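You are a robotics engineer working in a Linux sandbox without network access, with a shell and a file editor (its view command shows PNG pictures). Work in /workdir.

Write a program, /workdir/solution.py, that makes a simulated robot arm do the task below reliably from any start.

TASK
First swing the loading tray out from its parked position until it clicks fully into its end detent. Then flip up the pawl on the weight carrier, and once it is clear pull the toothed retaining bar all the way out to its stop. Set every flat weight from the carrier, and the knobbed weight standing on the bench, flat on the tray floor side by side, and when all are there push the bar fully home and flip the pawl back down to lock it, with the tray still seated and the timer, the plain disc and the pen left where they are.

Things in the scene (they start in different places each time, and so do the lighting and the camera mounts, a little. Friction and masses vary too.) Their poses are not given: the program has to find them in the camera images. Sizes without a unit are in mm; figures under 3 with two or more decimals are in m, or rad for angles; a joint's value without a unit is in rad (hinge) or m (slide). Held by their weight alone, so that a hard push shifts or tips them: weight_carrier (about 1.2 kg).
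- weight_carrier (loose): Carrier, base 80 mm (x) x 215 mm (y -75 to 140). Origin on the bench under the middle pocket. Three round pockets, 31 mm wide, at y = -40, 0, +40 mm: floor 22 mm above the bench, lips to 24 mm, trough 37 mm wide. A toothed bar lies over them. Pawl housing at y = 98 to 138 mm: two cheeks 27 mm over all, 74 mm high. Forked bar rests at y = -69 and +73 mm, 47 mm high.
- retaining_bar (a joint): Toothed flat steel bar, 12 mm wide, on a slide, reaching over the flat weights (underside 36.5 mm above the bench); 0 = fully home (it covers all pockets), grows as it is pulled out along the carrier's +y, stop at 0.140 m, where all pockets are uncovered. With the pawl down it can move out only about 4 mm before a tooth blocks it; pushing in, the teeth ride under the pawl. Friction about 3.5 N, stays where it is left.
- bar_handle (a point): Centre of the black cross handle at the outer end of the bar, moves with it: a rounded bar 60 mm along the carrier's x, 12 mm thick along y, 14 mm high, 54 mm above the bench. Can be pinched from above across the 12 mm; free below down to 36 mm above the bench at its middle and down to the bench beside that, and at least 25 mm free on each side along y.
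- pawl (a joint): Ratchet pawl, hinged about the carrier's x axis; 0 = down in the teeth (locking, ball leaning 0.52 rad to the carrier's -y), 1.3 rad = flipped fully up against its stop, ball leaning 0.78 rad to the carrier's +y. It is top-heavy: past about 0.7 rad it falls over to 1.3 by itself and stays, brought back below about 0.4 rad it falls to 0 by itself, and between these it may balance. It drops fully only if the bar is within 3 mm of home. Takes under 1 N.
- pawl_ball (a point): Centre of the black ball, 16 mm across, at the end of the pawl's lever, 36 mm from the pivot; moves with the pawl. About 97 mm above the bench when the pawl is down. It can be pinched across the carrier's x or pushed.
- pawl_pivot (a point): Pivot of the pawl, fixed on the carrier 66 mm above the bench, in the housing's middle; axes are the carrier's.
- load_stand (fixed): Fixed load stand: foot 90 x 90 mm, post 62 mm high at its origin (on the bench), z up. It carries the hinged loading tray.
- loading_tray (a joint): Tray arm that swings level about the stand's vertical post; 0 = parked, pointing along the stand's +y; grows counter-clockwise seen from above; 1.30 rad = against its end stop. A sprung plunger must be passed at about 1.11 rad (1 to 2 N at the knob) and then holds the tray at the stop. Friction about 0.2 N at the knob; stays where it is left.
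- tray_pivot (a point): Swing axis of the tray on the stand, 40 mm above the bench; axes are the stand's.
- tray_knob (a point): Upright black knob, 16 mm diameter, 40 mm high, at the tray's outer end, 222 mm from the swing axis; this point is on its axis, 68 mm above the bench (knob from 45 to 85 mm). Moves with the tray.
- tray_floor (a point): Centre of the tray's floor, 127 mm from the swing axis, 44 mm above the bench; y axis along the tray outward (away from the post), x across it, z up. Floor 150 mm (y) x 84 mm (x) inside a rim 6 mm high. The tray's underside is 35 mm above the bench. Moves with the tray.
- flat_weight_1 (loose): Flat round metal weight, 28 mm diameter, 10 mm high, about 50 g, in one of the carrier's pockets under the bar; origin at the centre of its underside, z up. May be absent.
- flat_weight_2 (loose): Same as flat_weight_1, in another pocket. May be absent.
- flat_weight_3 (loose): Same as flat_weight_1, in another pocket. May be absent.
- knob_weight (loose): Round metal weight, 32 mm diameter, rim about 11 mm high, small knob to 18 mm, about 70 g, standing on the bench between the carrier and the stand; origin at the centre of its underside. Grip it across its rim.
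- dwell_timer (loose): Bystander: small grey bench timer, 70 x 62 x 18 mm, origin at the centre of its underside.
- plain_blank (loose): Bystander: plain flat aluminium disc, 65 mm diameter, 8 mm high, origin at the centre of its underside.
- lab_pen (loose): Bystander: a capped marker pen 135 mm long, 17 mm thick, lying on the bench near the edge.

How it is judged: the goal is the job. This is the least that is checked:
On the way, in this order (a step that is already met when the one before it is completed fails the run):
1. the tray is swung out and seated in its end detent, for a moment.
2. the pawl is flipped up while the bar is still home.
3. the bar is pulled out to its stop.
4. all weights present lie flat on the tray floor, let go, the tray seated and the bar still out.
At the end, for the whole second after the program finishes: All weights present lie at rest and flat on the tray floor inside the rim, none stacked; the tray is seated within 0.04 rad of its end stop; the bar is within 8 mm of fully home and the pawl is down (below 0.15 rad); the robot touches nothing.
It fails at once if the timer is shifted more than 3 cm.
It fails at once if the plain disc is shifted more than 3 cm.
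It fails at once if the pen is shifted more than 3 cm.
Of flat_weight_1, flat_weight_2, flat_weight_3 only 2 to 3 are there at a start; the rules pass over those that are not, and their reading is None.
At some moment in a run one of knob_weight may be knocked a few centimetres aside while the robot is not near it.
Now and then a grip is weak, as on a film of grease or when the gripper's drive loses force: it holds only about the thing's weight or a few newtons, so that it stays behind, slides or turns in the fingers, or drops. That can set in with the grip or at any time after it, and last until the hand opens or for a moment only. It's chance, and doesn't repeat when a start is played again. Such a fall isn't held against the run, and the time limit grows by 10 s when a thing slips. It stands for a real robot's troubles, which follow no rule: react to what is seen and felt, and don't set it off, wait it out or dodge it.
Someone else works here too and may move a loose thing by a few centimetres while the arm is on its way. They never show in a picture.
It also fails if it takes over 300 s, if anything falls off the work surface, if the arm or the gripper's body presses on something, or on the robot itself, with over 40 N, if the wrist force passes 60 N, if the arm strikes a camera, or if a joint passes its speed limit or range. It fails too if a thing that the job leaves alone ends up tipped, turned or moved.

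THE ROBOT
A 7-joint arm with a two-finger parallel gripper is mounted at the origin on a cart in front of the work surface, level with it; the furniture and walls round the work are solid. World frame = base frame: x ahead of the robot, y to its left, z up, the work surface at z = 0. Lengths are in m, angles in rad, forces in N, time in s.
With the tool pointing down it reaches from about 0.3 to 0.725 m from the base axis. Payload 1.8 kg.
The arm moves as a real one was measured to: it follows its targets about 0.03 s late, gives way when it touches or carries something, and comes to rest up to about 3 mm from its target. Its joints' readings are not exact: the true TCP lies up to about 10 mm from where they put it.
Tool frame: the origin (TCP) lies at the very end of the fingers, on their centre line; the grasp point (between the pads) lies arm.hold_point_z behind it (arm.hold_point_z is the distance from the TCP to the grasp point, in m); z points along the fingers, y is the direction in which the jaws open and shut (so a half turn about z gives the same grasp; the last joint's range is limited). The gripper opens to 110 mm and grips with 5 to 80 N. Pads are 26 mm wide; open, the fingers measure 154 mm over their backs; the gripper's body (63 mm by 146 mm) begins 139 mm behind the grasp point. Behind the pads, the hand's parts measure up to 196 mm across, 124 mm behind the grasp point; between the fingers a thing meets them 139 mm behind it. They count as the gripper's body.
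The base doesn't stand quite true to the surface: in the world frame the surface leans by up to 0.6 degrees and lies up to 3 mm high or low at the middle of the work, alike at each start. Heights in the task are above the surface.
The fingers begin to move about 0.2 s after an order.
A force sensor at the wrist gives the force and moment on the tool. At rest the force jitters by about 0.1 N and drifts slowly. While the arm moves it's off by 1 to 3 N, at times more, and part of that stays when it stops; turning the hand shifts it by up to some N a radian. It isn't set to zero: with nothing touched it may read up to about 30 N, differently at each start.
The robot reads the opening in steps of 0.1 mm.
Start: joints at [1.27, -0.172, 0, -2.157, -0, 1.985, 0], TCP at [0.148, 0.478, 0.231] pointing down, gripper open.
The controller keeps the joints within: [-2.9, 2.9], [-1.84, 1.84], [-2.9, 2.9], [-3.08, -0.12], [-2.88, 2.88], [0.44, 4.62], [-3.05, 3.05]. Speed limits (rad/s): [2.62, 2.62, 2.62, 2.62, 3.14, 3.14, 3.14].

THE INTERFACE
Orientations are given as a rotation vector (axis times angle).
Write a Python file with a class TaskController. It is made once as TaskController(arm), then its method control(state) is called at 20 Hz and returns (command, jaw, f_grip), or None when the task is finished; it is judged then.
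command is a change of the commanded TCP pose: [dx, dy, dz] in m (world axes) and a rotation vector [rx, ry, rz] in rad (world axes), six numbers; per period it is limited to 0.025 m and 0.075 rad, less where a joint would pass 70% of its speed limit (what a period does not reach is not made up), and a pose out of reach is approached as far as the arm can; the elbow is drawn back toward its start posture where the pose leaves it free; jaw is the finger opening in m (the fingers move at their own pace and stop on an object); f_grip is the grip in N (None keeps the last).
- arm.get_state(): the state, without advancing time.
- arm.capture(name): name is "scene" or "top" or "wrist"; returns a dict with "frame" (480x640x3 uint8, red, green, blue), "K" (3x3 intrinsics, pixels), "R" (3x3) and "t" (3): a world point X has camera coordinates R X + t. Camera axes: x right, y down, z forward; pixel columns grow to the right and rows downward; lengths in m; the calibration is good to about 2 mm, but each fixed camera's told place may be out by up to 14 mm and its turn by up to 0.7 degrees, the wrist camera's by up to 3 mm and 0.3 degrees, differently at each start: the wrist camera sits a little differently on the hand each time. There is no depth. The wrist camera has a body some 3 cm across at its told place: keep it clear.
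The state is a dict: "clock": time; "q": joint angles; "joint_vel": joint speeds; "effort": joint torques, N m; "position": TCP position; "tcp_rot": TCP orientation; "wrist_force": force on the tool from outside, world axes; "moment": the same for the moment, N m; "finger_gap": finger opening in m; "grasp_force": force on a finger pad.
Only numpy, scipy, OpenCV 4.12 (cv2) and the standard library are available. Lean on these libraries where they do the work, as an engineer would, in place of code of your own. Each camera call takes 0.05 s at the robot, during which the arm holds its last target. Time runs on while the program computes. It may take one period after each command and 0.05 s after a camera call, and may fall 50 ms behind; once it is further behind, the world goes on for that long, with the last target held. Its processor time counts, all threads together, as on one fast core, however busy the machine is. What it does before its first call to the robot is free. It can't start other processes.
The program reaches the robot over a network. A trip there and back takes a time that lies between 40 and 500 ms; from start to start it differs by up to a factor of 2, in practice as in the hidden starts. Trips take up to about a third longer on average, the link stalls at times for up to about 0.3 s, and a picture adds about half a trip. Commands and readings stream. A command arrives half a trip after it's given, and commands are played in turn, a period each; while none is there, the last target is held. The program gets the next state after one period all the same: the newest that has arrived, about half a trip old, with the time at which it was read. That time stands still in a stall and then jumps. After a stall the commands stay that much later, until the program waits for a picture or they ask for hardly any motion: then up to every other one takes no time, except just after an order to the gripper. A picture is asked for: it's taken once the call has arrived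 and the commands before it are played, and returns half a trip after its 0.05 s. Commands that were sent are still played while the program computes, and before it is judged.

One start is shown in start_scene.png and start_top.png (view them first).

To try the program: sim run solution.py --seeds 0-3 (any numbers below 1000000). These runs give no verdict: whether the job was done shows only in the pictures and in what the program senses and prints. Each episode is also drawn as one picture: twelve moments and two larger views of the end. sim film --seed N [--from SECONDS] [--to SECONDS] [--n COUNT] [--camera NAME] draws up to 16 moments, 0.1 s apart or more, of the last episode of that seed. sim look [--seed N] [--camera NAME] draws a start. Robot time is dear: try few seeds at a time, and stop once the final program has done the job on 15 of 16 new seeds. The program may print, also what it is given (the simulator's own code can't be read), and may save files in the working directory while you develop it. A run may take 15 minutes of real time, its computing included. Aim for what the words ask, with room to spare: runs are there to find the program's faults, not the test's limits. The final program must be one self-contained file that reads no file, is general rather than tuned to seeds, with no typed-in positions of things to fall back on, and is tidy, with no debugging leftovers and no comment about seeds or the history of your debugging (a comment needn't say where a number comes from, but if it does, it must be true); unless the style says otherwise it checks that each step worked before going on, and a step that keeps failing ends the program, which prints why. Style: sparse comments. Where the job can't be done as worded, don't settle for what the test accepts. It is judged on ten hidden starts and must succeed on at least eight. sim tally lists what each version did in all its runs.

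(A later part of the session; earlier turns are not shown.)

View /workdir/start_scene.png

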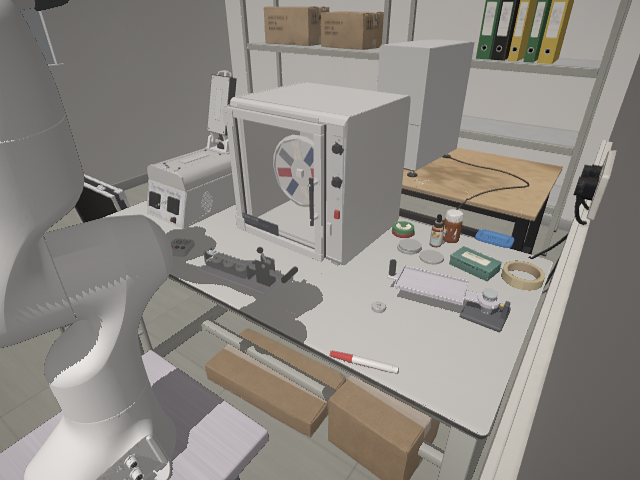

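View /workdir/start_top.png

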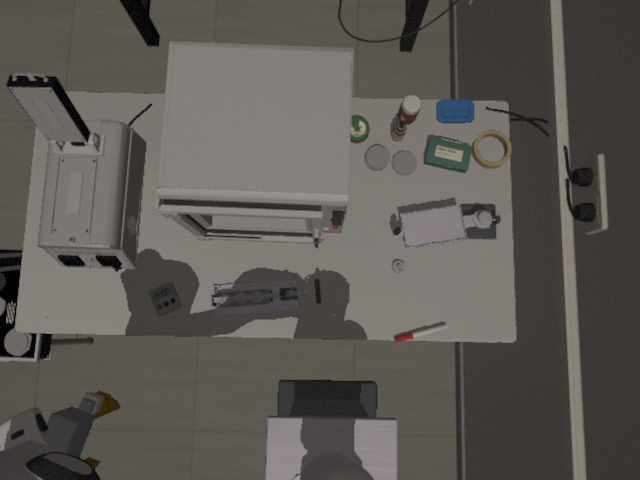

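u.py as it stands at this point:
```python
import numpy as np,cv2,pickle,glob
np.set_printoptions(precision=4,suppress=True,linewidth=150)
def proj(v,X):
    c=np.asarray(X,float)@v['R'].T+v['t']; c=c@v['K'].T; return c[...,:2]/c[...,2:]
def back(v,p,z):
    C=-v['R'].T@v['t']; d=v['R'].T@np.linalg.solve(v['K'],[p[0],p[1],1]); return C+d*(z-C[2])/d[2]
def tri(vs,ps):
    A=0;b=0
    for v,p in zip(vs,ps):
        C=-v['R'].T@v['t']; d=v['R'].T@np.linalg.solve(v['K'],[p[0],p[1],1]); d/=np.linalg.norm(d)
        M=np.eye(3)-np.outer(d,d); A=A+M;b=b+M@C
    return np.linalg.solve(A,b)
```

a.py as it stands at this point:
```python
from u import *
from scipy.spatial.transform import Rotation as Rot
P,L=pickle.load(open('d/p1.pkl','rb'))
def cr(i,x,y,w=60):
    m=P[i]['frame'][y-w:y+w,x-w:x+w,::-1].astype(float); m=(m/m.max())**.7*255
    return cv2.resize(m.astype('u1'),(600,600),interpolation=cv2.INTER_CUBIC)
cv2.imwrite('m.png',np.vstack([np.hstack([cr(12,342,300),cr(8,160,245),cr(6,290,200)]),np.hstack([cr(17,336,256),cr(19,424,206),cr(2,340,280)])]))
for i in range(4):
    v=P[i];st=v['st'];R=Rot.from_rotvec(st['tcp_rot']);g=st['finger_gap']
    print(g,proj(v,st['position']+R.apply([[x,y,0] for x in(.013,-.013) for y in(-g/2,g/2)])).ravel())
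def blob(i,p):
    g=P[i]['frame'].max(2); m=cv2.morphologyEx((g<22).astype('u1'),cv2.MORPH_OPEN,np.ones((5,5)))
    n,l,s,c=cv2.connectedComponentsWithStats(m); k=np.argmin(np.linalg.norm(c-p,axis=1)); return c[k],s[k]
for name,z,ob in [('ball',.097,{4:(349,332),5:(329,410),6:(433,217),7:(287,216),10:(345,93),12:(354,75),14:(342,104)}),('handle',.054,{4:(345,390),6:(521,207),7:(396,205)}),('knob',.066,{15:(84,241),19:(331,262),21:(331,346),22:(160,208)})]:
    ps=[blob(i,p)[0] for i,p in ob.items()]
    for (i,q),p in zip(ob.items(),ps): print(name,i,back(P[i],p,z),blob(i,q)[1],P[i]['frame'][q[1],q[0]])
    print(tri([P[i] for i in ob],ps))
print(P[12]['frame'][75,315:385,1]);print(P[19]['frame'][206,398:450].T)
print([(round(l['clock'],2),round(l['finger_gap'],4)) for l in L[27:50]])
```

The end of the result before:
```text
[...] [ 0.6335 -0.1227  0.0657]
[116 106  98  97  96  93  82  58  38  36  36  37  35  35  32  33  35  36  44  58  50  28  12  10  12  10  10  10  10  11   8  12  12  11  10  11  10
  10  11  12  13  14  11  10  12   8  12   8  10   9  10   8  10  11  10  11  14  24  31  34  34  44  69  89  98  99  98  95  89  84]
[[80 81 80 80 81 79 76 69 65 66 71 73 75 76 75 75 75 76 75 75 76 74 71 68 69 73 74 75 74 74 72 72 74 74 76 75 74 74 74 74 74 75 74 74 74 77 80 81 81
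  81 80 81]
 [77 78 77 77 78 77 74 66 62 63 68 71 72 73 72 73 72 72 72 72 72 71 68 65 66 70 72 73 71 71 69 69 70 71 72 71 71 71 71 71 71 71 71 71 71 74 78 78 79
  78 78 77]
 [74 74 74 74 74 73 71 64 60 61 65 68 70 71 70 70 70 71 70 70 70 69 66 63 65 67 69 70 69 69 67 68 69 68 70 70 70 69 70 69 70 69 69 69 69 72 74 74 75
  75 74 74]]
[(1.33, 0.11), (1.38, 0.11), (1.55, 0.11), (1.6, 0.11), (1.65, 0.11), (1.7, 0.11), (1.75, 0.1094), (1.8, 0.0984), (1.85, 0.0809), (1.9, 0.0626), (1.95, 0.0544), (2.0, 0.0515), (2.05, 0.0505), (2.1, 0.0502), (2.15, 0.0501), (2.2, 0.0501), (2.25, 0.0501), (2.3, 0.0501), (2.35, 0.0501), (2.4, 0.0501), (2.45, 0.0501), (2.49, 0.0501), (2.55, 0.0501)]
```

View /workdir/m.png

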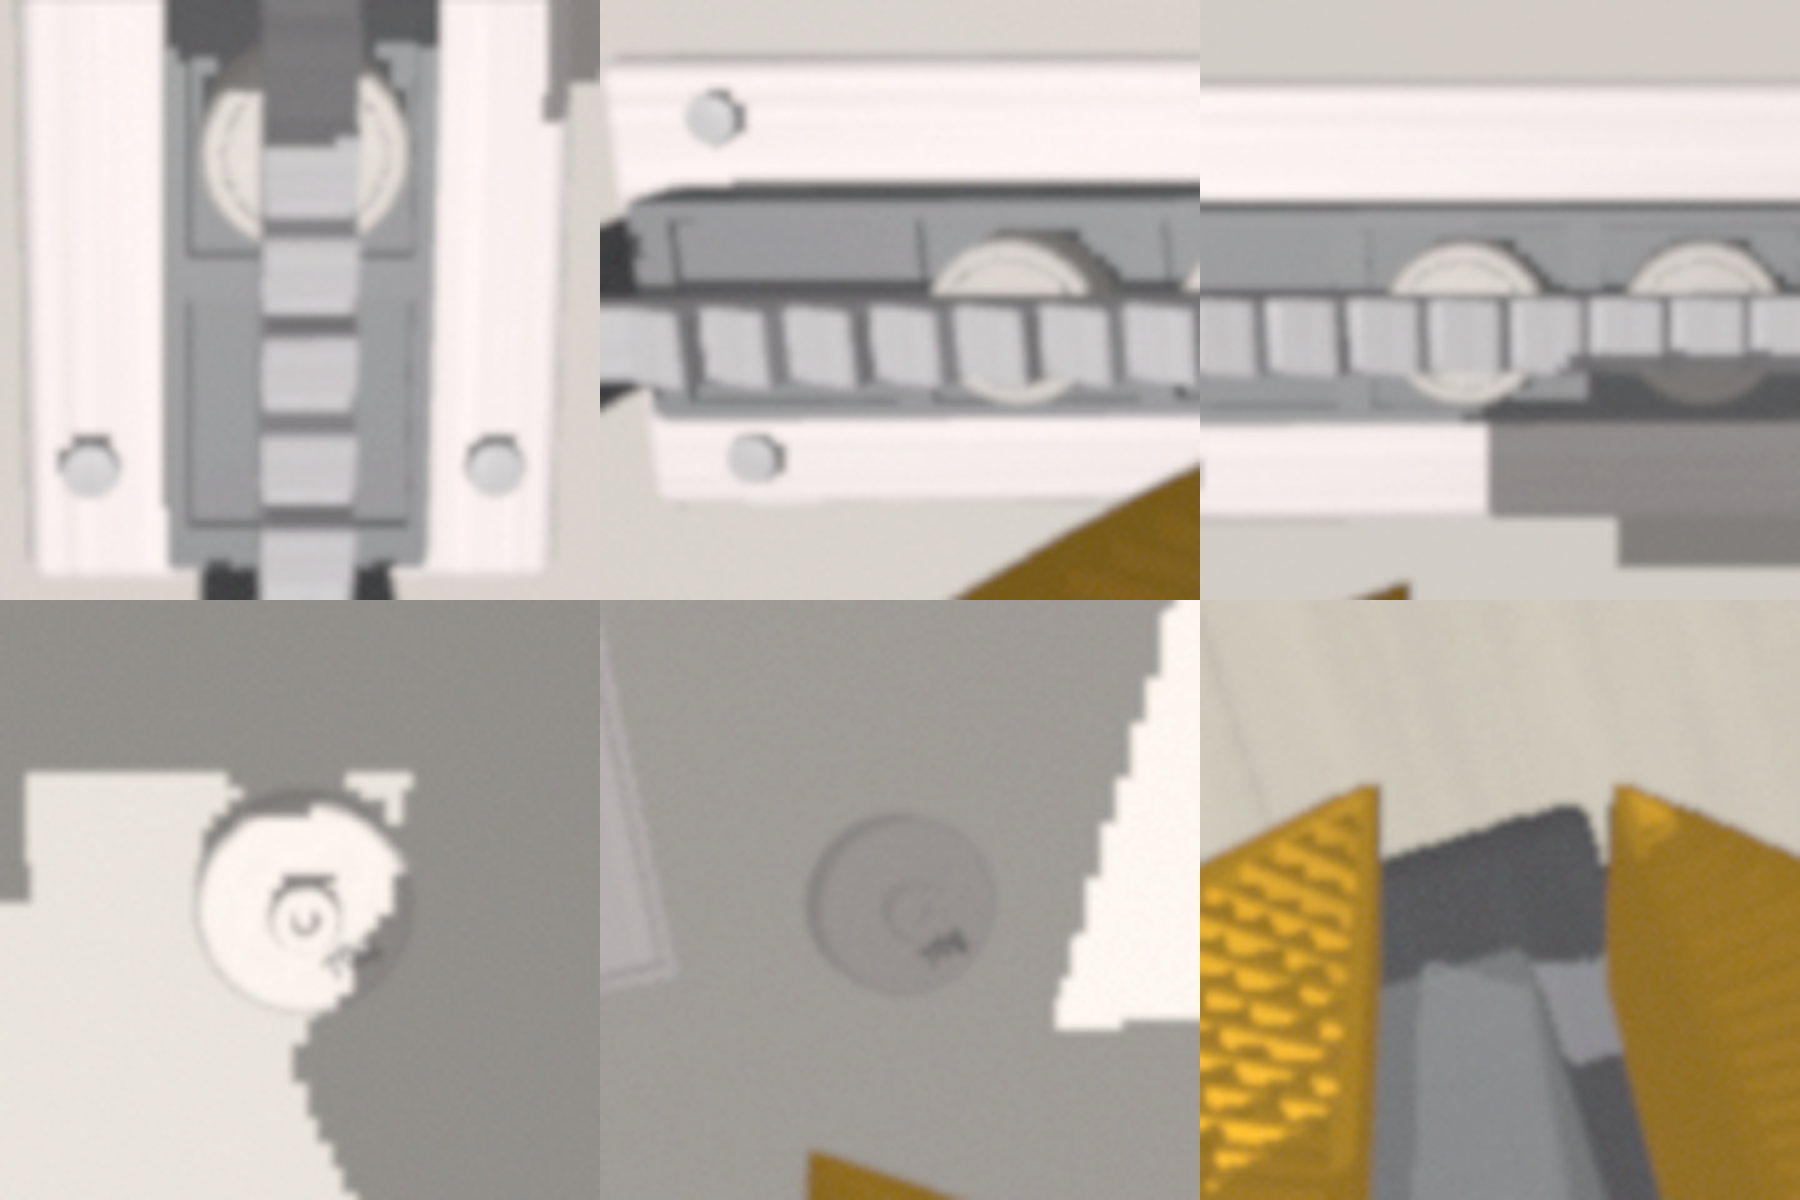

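```bash
cd /workdir; cat > a.py <<'E'
from u import *
P,L=pickle.load(open('d/p1.pkl','rb'))
for v in P:
    if v['name']=='wrist': v['t']=v['t']+[.0014,.0019,0]
def ortho(v,o,th,z,xr,yr,res=.00025):
    ys=np.arange(*yr,res);xs=np.arange(*xr,res);Y,X=np.meshgrid(ys,xs);c,s=np.cos(th),np.sin(th)
    p=proj(v,np.stack([o[0]+c*X-s*Y,o[1]+s*X+c*Y,X*0+z],-1)).astype('f4')
    m=cv2.remap(v['frame'][...,::-1],p[...,0],p[...,1],cv2.INTER_CUBIC); m=((m/220.).clip(0,1)**.6*255).astype('u1')
    for y in np.arange(-.2,.3,.01):
        for x in np.arange(-.1,.1,.01):
            cv2.circle(m,(int(round((y-yr[0])/res)),int(round((x-xr[0])/res))),2 if round(y*100)%5==0 and round(x*100)%5==0 else 1,(0,0,255),-1)
    return m
o=(.4335,.2345);th=np.pi-.025
A=[ortho(P[i],o,th,z,(-.05,.05),(-.09,.21)) for i,z in((4,.008),(7,.008),(14,.024),(7,.054))]
cv2.imwrite('m.png',np.vstack(A))
print(tri([P[21],P[22]],[(253,55),(459,131)]))
print('screw',tri([P[i] for i in(4,6,7,12,10)],[(378,122),(221,167),(107,166),(299,333),(303,301)]),tri([P[i] for i in(4,6,7,12,10)],[(311,122),(225,234),(116,233),(381,333),(371,301)]),tri([P[i] for i in(4,6,7,12)],[(371,304),(422,167),(310,166),(295,78)]))
print('ball',tri([P[i] for i in(4,5,6,10,12)],[(349,331.5),(330,410),(432.5,218),(345.5,93.5),(354,74.5)]))
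o=tri([P[21],P[22]],[(253,55),(459,131)]); k=tri([P[i] for i in (15,19,21,22)],[(84,241),(331,262),(331,346),(160,208)]);print(k,np.linalg.norm((k-o)[:2]))
th=np.arctan2(*(k-o)[1::-1])-np.pi/2
A=[ortho(P[i],o,th,z,(-.06,.06),(-.06,.25)) for i,z in((22,.05),(21,.05),(22,.062))]+[ortho(P[22],o,0.06,.008,(-.06,.06),(-.06,.25))]
cv2.imwrite('m2.png',np.vstack(A))
E
python3 a.py
```

View /workdir/m.png

View /workdir/m2.png

```text
[ 0.6882 -0.3373  0.0685]
screw [0.4622 0.2997 0.0172] [0.4009 0.3001 0.0157] [0.4615 0.1207 0.0143]
ball [0.431  0.1337 0.1019]
[ 0.6345 -0.1223  0.075 ] 0.2215605430982232
```

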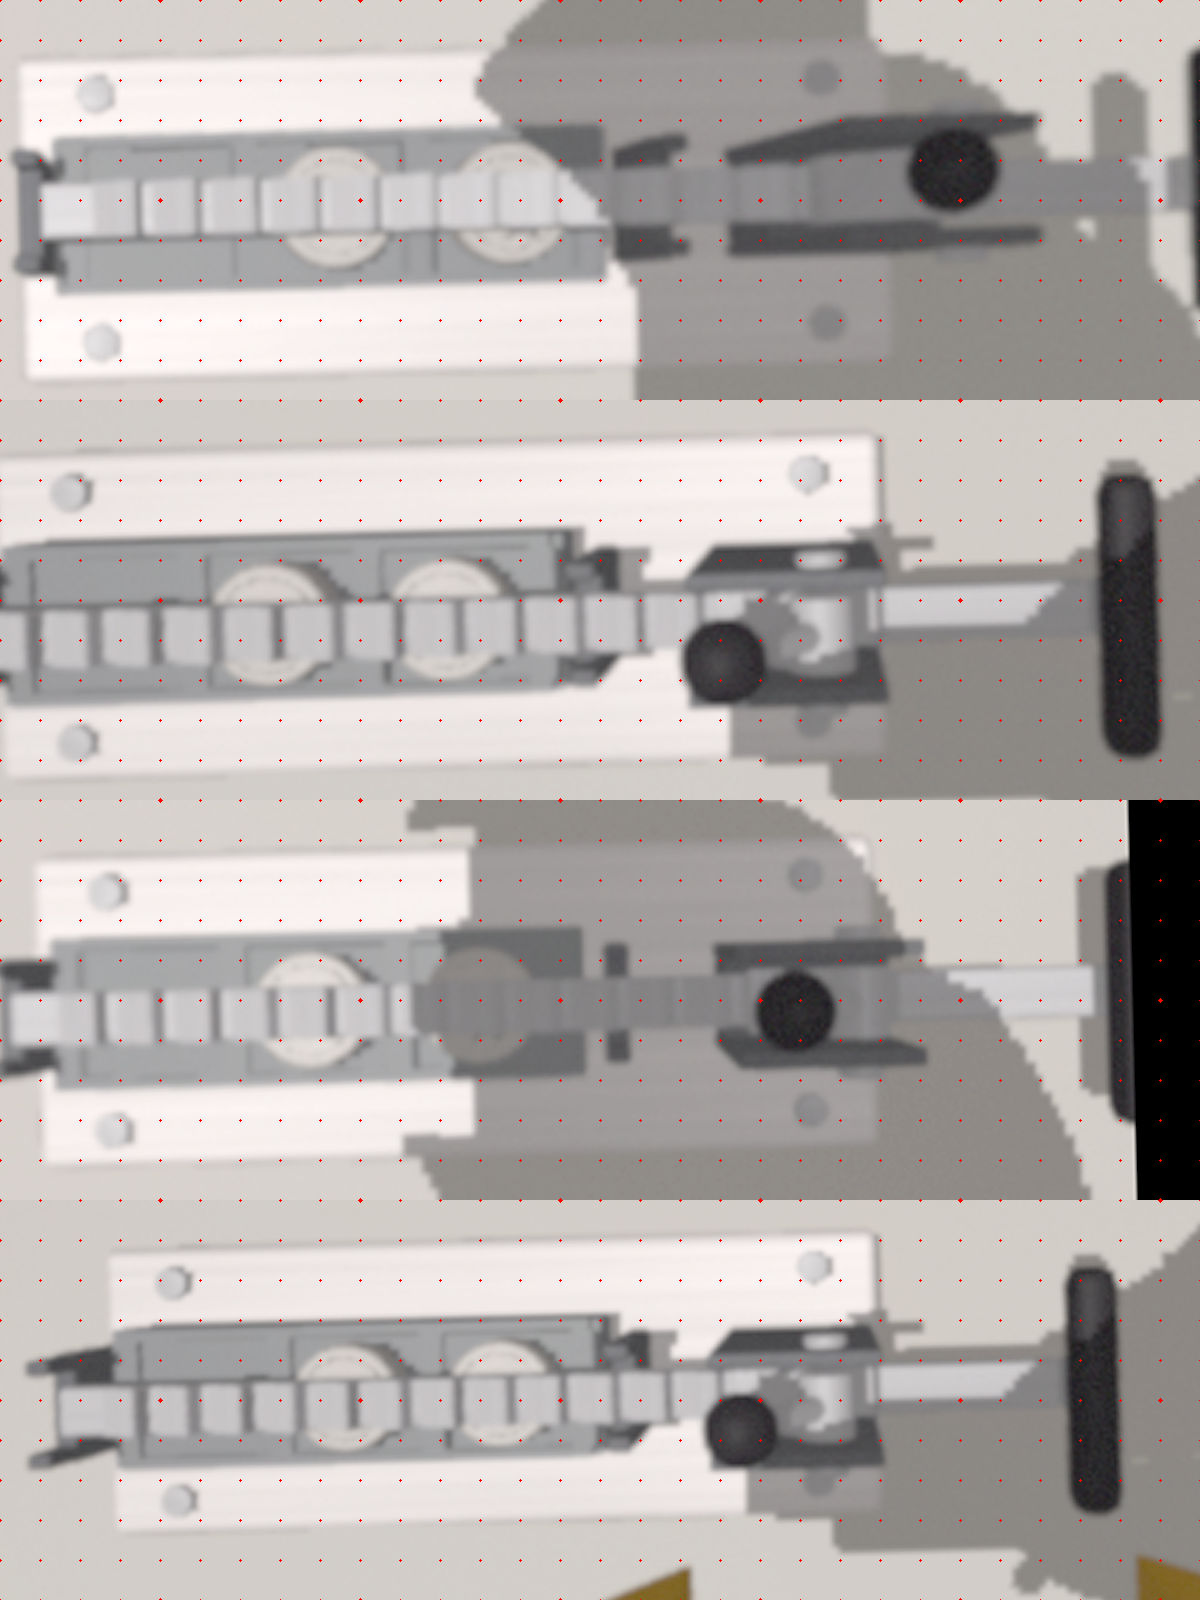

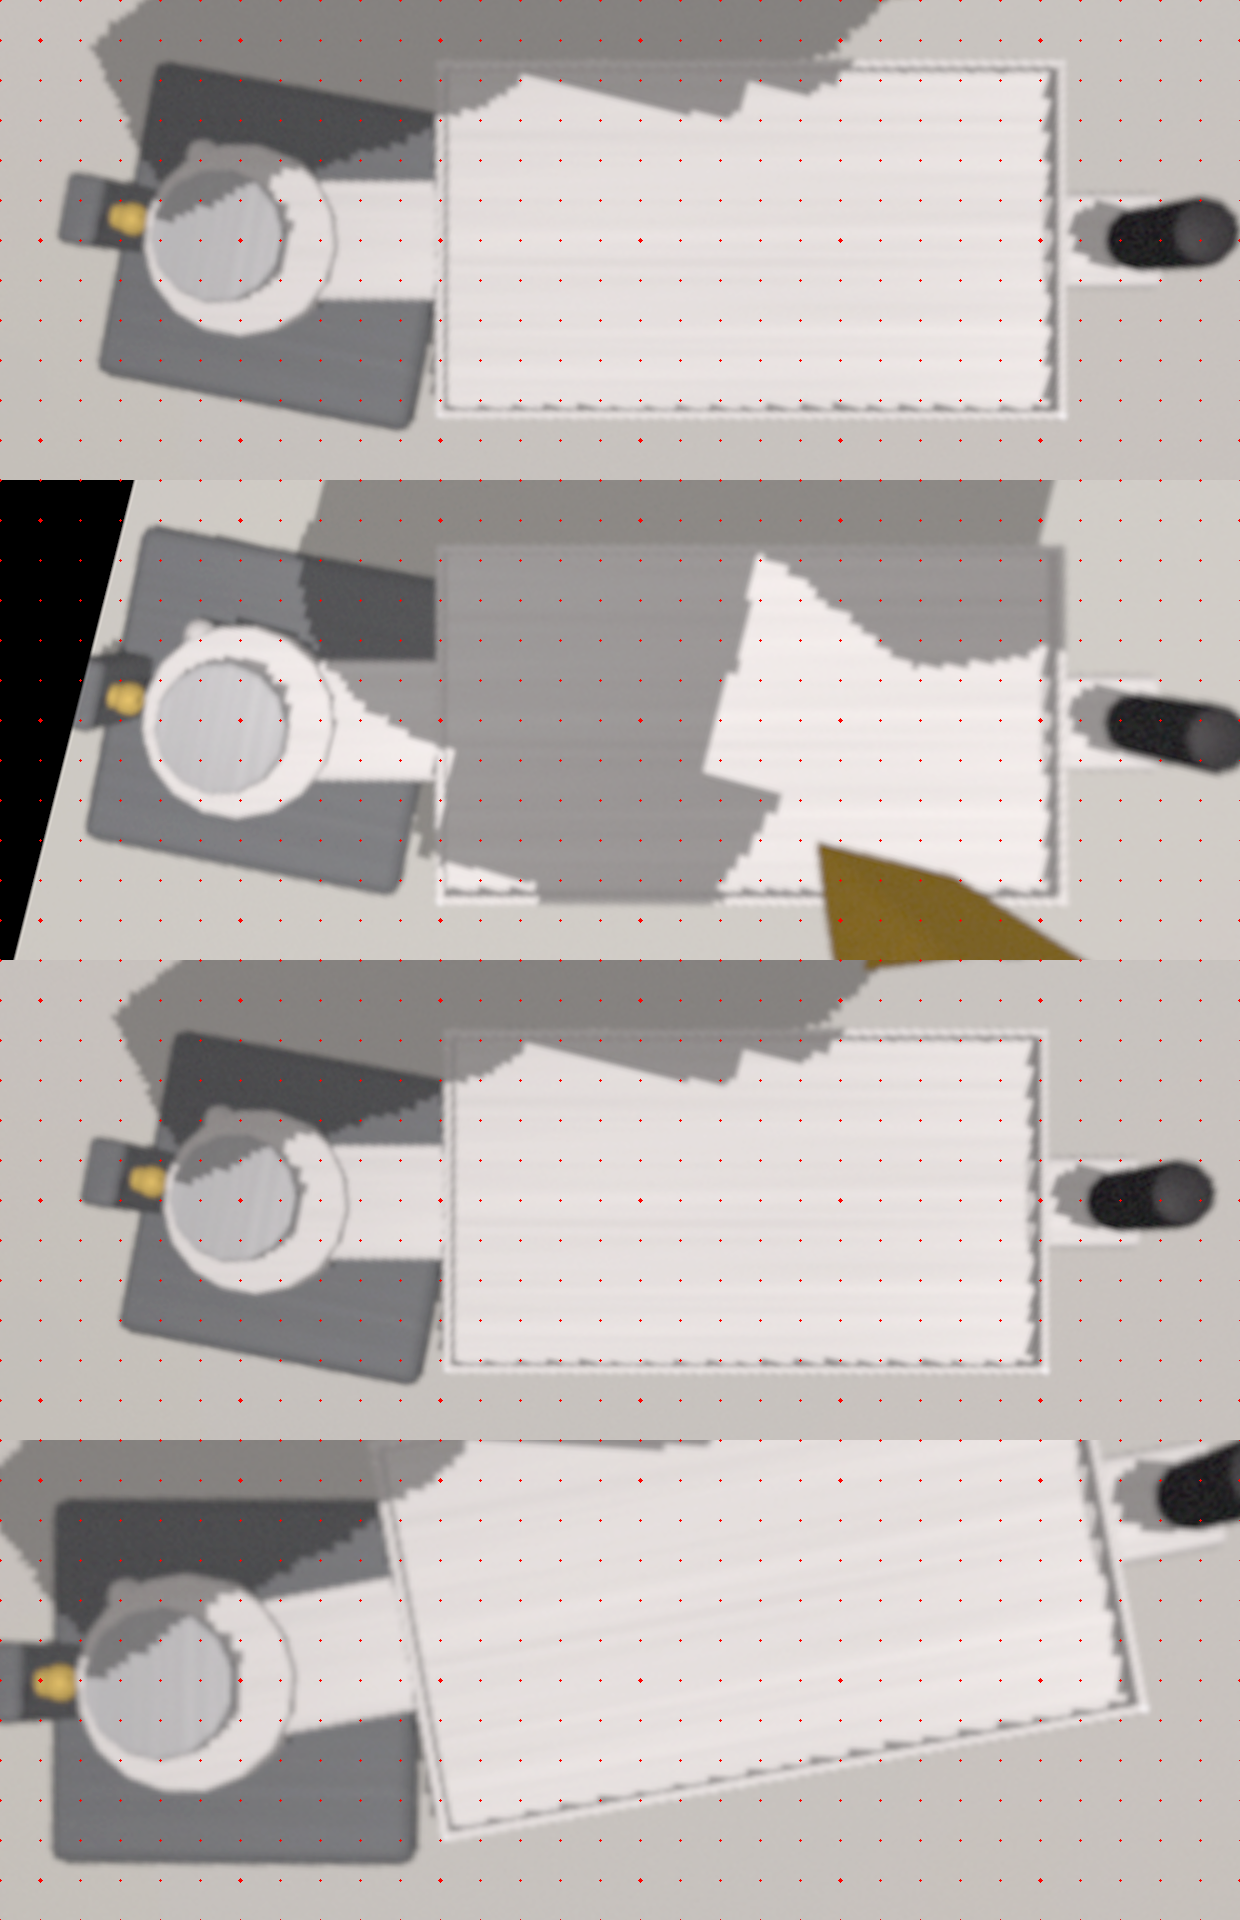

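```bash
cd /workdir; cat > vis.py <<'E'
"""Swing out the tray, unlock the carrier, move the weights to the tray, lock the carrier."""
import cv2
import numpy as np
from scipy.optimize import least_squares, minimize
from scipy.spatial.transform import Rotation

cv2.setNumThreads(1)

MM = 1e-3
DT = 0.05

# Part dimensions, in mm in the part's own frame.
POCKETS = (-40, 0, 40)
PAWL_Y, PAWL_Z, PAWL_LEVER = 126, 66, 36
HANDLE_Y, HANDLE_Z, BAR_STROKE = 195, 54, 140
KNOB_Y, FLOOR_Y, FLOOR_Z = 222, 127, 44
PAWL_DOWN, PAWL_UP = -0.52, 0.78
TRAY_STOP = 1.30


class Failure(Exception):
    pass


def wrap(angle, period=2 * np.pi):
    return (angle + period / 2) % period - period / 2


def turn(angle):
    return Rotation.from_euler("z", angle).as_matrix()


def to_world(pose, local):
    """A pose is (x, y, z, yaw) in m and rad; local points are in mm."""
    return pose[:3] + MM * np.asarray(local, float) @ turn(pose[3]).T


def to_local(pose, point):
    return (point - pose[:3]) @ turn(pose[3]) / MM


def apart(a, b):
    return np.linalg.norm(np.asarray(a)[..., :2] - np.asarray(b)[..., :2], axis=-1)


# An outline has one row per edge point: x, y, z (mm), outward normal angle, polarity.
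DARK, BRIGHT, EITHER = 1, -1, 0


def line(a, b, z, polarity=EITHER, step=5):
    a, b = np.array(a, float), np.array(b, float)
    n = max(1, round(np.linalg.norm(b - a) / step))
    xy = a + (np.arange(n)[:, None] + 0.5) / n * (b - a)
    return np.c_[xy, np.tile([z, np.arctan2(a[0] - b[0], b[1] - a[1]), polarity], (n, 1))]


def box(half_x, y0, y1, z, polarity=EITHER, step=5):
    corners = [(-half_x, y0), (half_x, y0), (half_x, y1), (-half_x, y1)]
    return np.vstack([line(corners[i - 1], corners[i], z, polarity, step) for i in range(4)])


def sides(half_x, y0, y1, z, polarity=EITHER, step=5):
    return np.vstack([line((half_x, y0), (half_x, y1), z, polarity, step),
                      line((-half_x, y1), (-half_x, y0), z, polarity, step)])


def ring(x, y, z, radius, polarity=EITHER, n=24):
    a = np.arange(n) * 2 * np.pi / n
    return np.c_[x + radius * np.cos(a), y + radius * np.sin(a), np.full(n, z), a, np.full(n, polarity)]


def ball_outline(lean):
    return ring(0, PAWL_Y + PAWL_LEVER * np.sin(lean), PAWL_Z + PAWL_LEVER * np.cos(lean), 8, DARK)


def handle_outline(travel):
    y = HANDLE_Y + travel
    return box(30, y - 6, y + 6, HANDLE_Z, DARK, 4)


CARRIER = np.vstack([box(40, -75, 140, 8), box(18.5, -65, 65, 24), sides(13.5, 98, 138, 74)]
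                    + [ring(x, y, 11, 4.3, n=8) for x in (-30.5, 30.5) for y in (-55, 125)])
TRAY = np.vstack([box(44, 50, 204, 50), sides(15, 24, 48, 44, BRIGHT), ring(0, 0, 46, 24, BRIGHT),
                  ring(0, 0, 62, 16), ring(0, KNOB_Y, 46, 8, DARK), ring(0, KNOB_Y, 83, 8, DARK)])
FOOT = box(45, -45, 45, 8, DARK, 3)


def finger_mask(frame):
    hsv = cv2.cvtColor(frame, cv2.COLOR_RGB2HSV)
    return cv2.inRange(hsv, (10, 150, 20), (30, 255, 255))


class View:
    """A calibrated picture in which outlines are matched by edge direction, not by brightness."""

    def __init__(self, shot, hidden=None):
        self.frame, self.K, self.R, self.t = (shot[k] for k in ("frame", "K", "R", "t"))
        grey = cv2.GaussianBlur(self.frame.astype(np.float32).mean(axis=2), (0, 0), 0.6)
        self.log = np.log(grey + 20)
        gx, gy = (cv2.Scharr(self.log, cv2.CV_32F, i, 1 - i, scale=1 / 32) for i in (1, 0))
        scale = cv2.dilate(np.hypot(gx, gy), np.ones((3, 3))) + 0.008
        self.edges = np.dstack([gx / scale, gy / scale])
        if hidden is not None:
            self.edges[hidden] = 0

    def project(self, points):
        p = (points @ self.R.T + self.t) @ self.K.T
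        return (p[..., :2] / p[..., 2:]).astype(np.float32)

    def gradient(self, points):
        """Edge strength and world direction at a 2-D array of points, as complex numbers."""
        pixels = self.project(points)
        g = cv2.remap(self.edges, pixels, None, cv2.INTER_CUBIC)
        gx, gy = (((self.project(points + d) - pixels) * g).sum(-1) for d in MM * np.eye(3)[:2])
        return (gx + 1j * gy) * np.linalg.norm(g, axis=-1) / (np.hypot(gx, gy) + 1e-9)

    @staticmethod
    def agreement(gradient, normal, polarity):
        strength = np.abs(gradient)
        cos = (gradient * np.exp(-1j * normal)).real / (strength + 1e-9)
        cos2 = cos * cos
        return strength * np.where(polarity == EITHER, (cos2 * cos2 * cos2 - 0.3) / 0.7, polarity * cos * cos2)

    def score(self, outline, pose):
        g = self.gradient(to_world(pose, outline[:, :3])[None])[0]
        return self.agreement(g, outline[:, 3] + pose[3], outline[:, 4]).mean()

    def score_maps(self, outline, centre, half, angles, cell):
        """Scores over a grid of origins round the centre, one map per angle, and that grid."""
        nx, ny = (np.broadcast_to(half, 2) / cell).astype(int)
        pad = int(np.hypot(*outline[:, :2].T).max() * MM / cell) + 2
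        ix, iy = np.mgrid[-nx - pad:nx + pad + 1, -ny - pad:ny + pad + 1]
        grid = centre[:3] + cell * np.dstack([ix, iy, 0 * ix])
        layers = {z: self.gradient(grid + [0, 0, z * MM]) for z in set(outline[:, 2])}
        sector, cache = np.pi / 12, {}
        maps = np.zeros((len(angles), 2 * nx + 1, 2 * ny + 1), np.float32)
        for total, angle in zip(maps, angles):
            cells = np.rint(outline[:, :3] @ turn(angle).T * MM / cell).astype(int) + pad
            for (i, j, _), (z, normal, polarity) in zip(cells, outline[:, 2:]):
                key = z, round((normal + angle) / sector) % (24 if polarity else 12), polarity
                if key not in cache:
                    cache[key] = self.agreement(layers[z], key[1] * sector, polarity).astype(np.float32)
                total += cache[key][i:i + 2 * nx + 1, j:j + 2 * ny + 1]
        return maps / len(outline), grid[pad:-pad, pad:-pad]

    def search(self, outline, centre, half, angles, cell):
        maps, grid = self.score_maps(outline, centre, half, angles, cell)
        k, i, j = np.unravel_index(maps.argmax(), maps.shape)
        return np.r_[grid[i, j], angles[k]]


def refine(views, outline, pose, free=(0, 1, 2, 3)):
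    steps = np.diag([MM, MM, 3 * MM, 0.01])[list(free)]
    start = np.vstack([np.zeros(len(free)), np.eye(len(free))])
    fit = minimize(lambda u: -np.mean([v.score(outline, pose + u @ steps) for v in views]), start[0],
                   method="Nelder-Mead", options={"initial_simplex": start, "xatol": 0.05, "fatol": 1e-3})
    return pose + fit.x @ steps, -fit.fun
E
cat > a.py <<'E'
from u import *
from vis import *
import time
P,L=pickle.load(open('d/p1.pkl','rb'))
for v in P:
    if v['name']=='wrist': v['t']=v['t']+[.0014,.0019,0]
V=[View(v) for v in P]
def fit(v,M,g):
    r=[]
    for dz in (-.008,0,.008):
        p=v.search(M,g+[0,0,dz,0],.02,g[3]+np.arange(-4,5)*.015,.0015); r.append(refine([v],M,p))
    return max(r,key=lambda a:a[1])
def bundle(mk,x,ids,g):
    for it in range(3):
        t=time.time(); R=[fit(V[i],mk(x),g) for i in ids]; 
        if it!=1:
            for i,r in zip(ids,R): print(i,r)
            print((time.time()-t)/len(ids))
        for rep in range(3):
          for k in x:
            c=x[k]+np.arange(-4,4.1,.25); x[k]=float(c[np.argmax([sum(V[i].score(mk({**x,k:a}),r[0]) for i,r in zip(ids,R)) for a in c])])
        print(x)
def car(d):
    globals().update(d)
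    return np.vstack([box(40,-75,140,bz),box(18.5,t0,t1,24),sides(13.5,98,138,74),sides(ci,98,138,74),ring(0,by,97.2,8,DARK),box(30,hy-6,hy+6,54,DARK,4)]+[ring(x,y,sz,sr,n=8) for x in(-sx,sx) for y in(s0,s1)])
bundle(car,dict(bz=8,t0=-65,t1=65,ci=9,by=109,hy=195,sz=11,sr=4.3,sx=30.5,s0=-55,s1=125),[4,5,6,7,8,10,11,12,14],np.array([.4315,.245,.003,np.pi]))
def tr(d):
    globals().update(d)
    return np.vstack([box(w,y0,y1,50),sides(15,24,48,az,BRIGHT),ring(0,0,hz,hr,BRIGHT),ring(0,0,pz,pr),ring(0,222,k0,8,DARK),ring(0,222,k1,8,DARK)])
bundle(tr,dict(w=44,y0=50,y1=204,az=44,hz=46,hr=24,pz=62,pr=16,k0=46,k1=83),[15,16,18,19,21,22],np.array([.688,-.337,.003,.245]))
E
python3 a.py
```

```text
4 (array([ 0.4306,  0.2442, -0.0007,  3.1428]), np.float64(0.6001202675666052))
5 (array([0.4304, 0.2432, 0.0011, 3.1411]), np.float64(0.5432551829534982))
6 (array([0.4303, 0.2458, 0.0002, 3.1449]), np.float64(0.5544251931089261))
7 (array([ 0.4307,  0.2452, -0.0044,  3.1441]), np.float64(0.6234710158623623))
8 (array([0.4312, 0.2463, 0.003 , 3.1453]), np.float64(0.4870345570695958))
10 (array([0.4321, 0.2451, 0.0009, 3.1408]), np.float64(0.5167522562658516))
11 (array([0.4316, 0.2445, 0.0009, 3.1421]), np.float64(0.44939970652270367))
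12 (array([0.4321, 0.244 , 0.0036, 3.1416]), np.float64(0.46908441491663133))
14 (array([ 0.4319,  0.246 , -0.0008,  3.1415]), np.float64(0.5686545629640744))
0.37410614225599503
{'bz': 7.0, 't0': -65.75, 't1': 67.0, 'ci': 13.5, 'by': 112.0, 'hy': 195.0, 'sz': 10.5, 'sr': 4.8, 'sx': 30.75, 's0': -55.5, 's1': 124.75}
{'bz': 6.5, 't0': -65.75, 't1': 67.0, 'ci': 13.5, 'by': 112.0, 'hy': 195.0, 'sz': 10.0, 'sr': 4.8, 'sx': 30.75, 's0': -55.75, 's1': 124.75}
4 (array([0.4305, 0.2439, 0.0008, 3.1419]), np.float64(0.691666283080345))
5 (array([0.4304, 0.2431, 0.0013, 3.1422]), np.float64(0.6355513682330312))
6 (array([0.4304, 0.2456, 0.0012, 3.1445]), np.float64(0.6384902102354644))
7 (array([ 0.4308,  0.2456, -0.0035,  3.1448]), np.float64(0.6438982099311029))
8 (array([0.431 , 0.2464, 0.0031, 3.1441]), np.float64(0.5388434741093113))
10 (array([0.432 , 0.245 , 0.0009, 3.1396]), np.float64(0.6229658422702764))
11 (array([0.4316, 0.2442, 0.0021, 3.1419]), np.float64(0.5039739079766272))
12 (array([0.432 , 0.2445, 0.0029, 3.1391]), np.float64(0.5831506032130179))
14 (array([ 0.4319,  0.2458, -0.0012,  3.1402]), np.float64(0.6668289515950524))
0.3635309802161323
{'bz': 6.25, 't0': -65.75, 't1': 67.0, 'ci': 13.5, 'by': 111.75, 'hy': 195.0, 'sz': 9.75, 'sr': 4.8, 'sx': 30.75, 's0': -55.75, 's1': 124.75}
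15 (array([ 0.6893, -0.3369,  0.0024,  0.2356]), np.float64(0.4351217989177103))
16 (array([ 0.6894, -0.3384,  0.003 ,  0.2455]), np.float64(0.5060646263152998))
18 (array([ 0.6889, -0.339 ,  0.0033,  0.2439]), np.float64(0.4784601552133398))
19 (array([ 0.6888, -0.3372,  0.0068,  0.2459]), np.float64(0.459749066311721))
21 (array([ 0.6886, -0.3381,  0.0034,  0.2453]), np.float64(0.5874534283006274))
22 (array([ 0.6885, -0.3382,  0.0052,  0.2456]), np.float64(0.607149824721699))
0.4922231435775757
{'w': 44.0, 'y0': 52.25, 'y1': 204.0, 'az': 44.0, 'hz': 45.75, 'hr': 23.75, 'pz': 62.0, 'pr': 16.0, 'k0': 53.5, 'k1': 83.0}
{'w': 44.0, 'y0': 52.25, 'y1': 204.0, 'az': 44.0, 'hz': 45.75, 'hr': 23.75, 'pz': 62.25, 'pr': 16.0, 'k0': 54.0, 'k1': 83.5}
15 (array([ 0.6898, -0.3368,  0.0022,  0.2382]), np.float64(0.45102184433155135))
16 (array([ 0.6889, -0.3385,  0.0034,  0.243 ]), np.float64(0.5432889721772435))
18 (array([ 0.6889, -0.3389,  0.0033,  0.2444]), np.float64(0.508711831340179))
19 (array([ 0.6892, -0.339 ,  0.0074,  0.2457]), np.float64(0.4707487889120915))
21 (array([ 0.6885, -0.338 ,  0.0034,  0.245 ]), np.float64(0.5989065924738475))
22 (array([ 0.6884, -0.3382,  0.0053,  0.2445]), np.float64(0.6535081631981442))
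0.5402186314264933
{'w': 44.0, 'y0': 52.25, 'y1': 204.0, 'az': 44.0, 'hz': 45.75, 'hr': 23.75, 'pz': 62.25, 'pr': 16.0, 'k0': 54.0, 'k1': 83.5}
```

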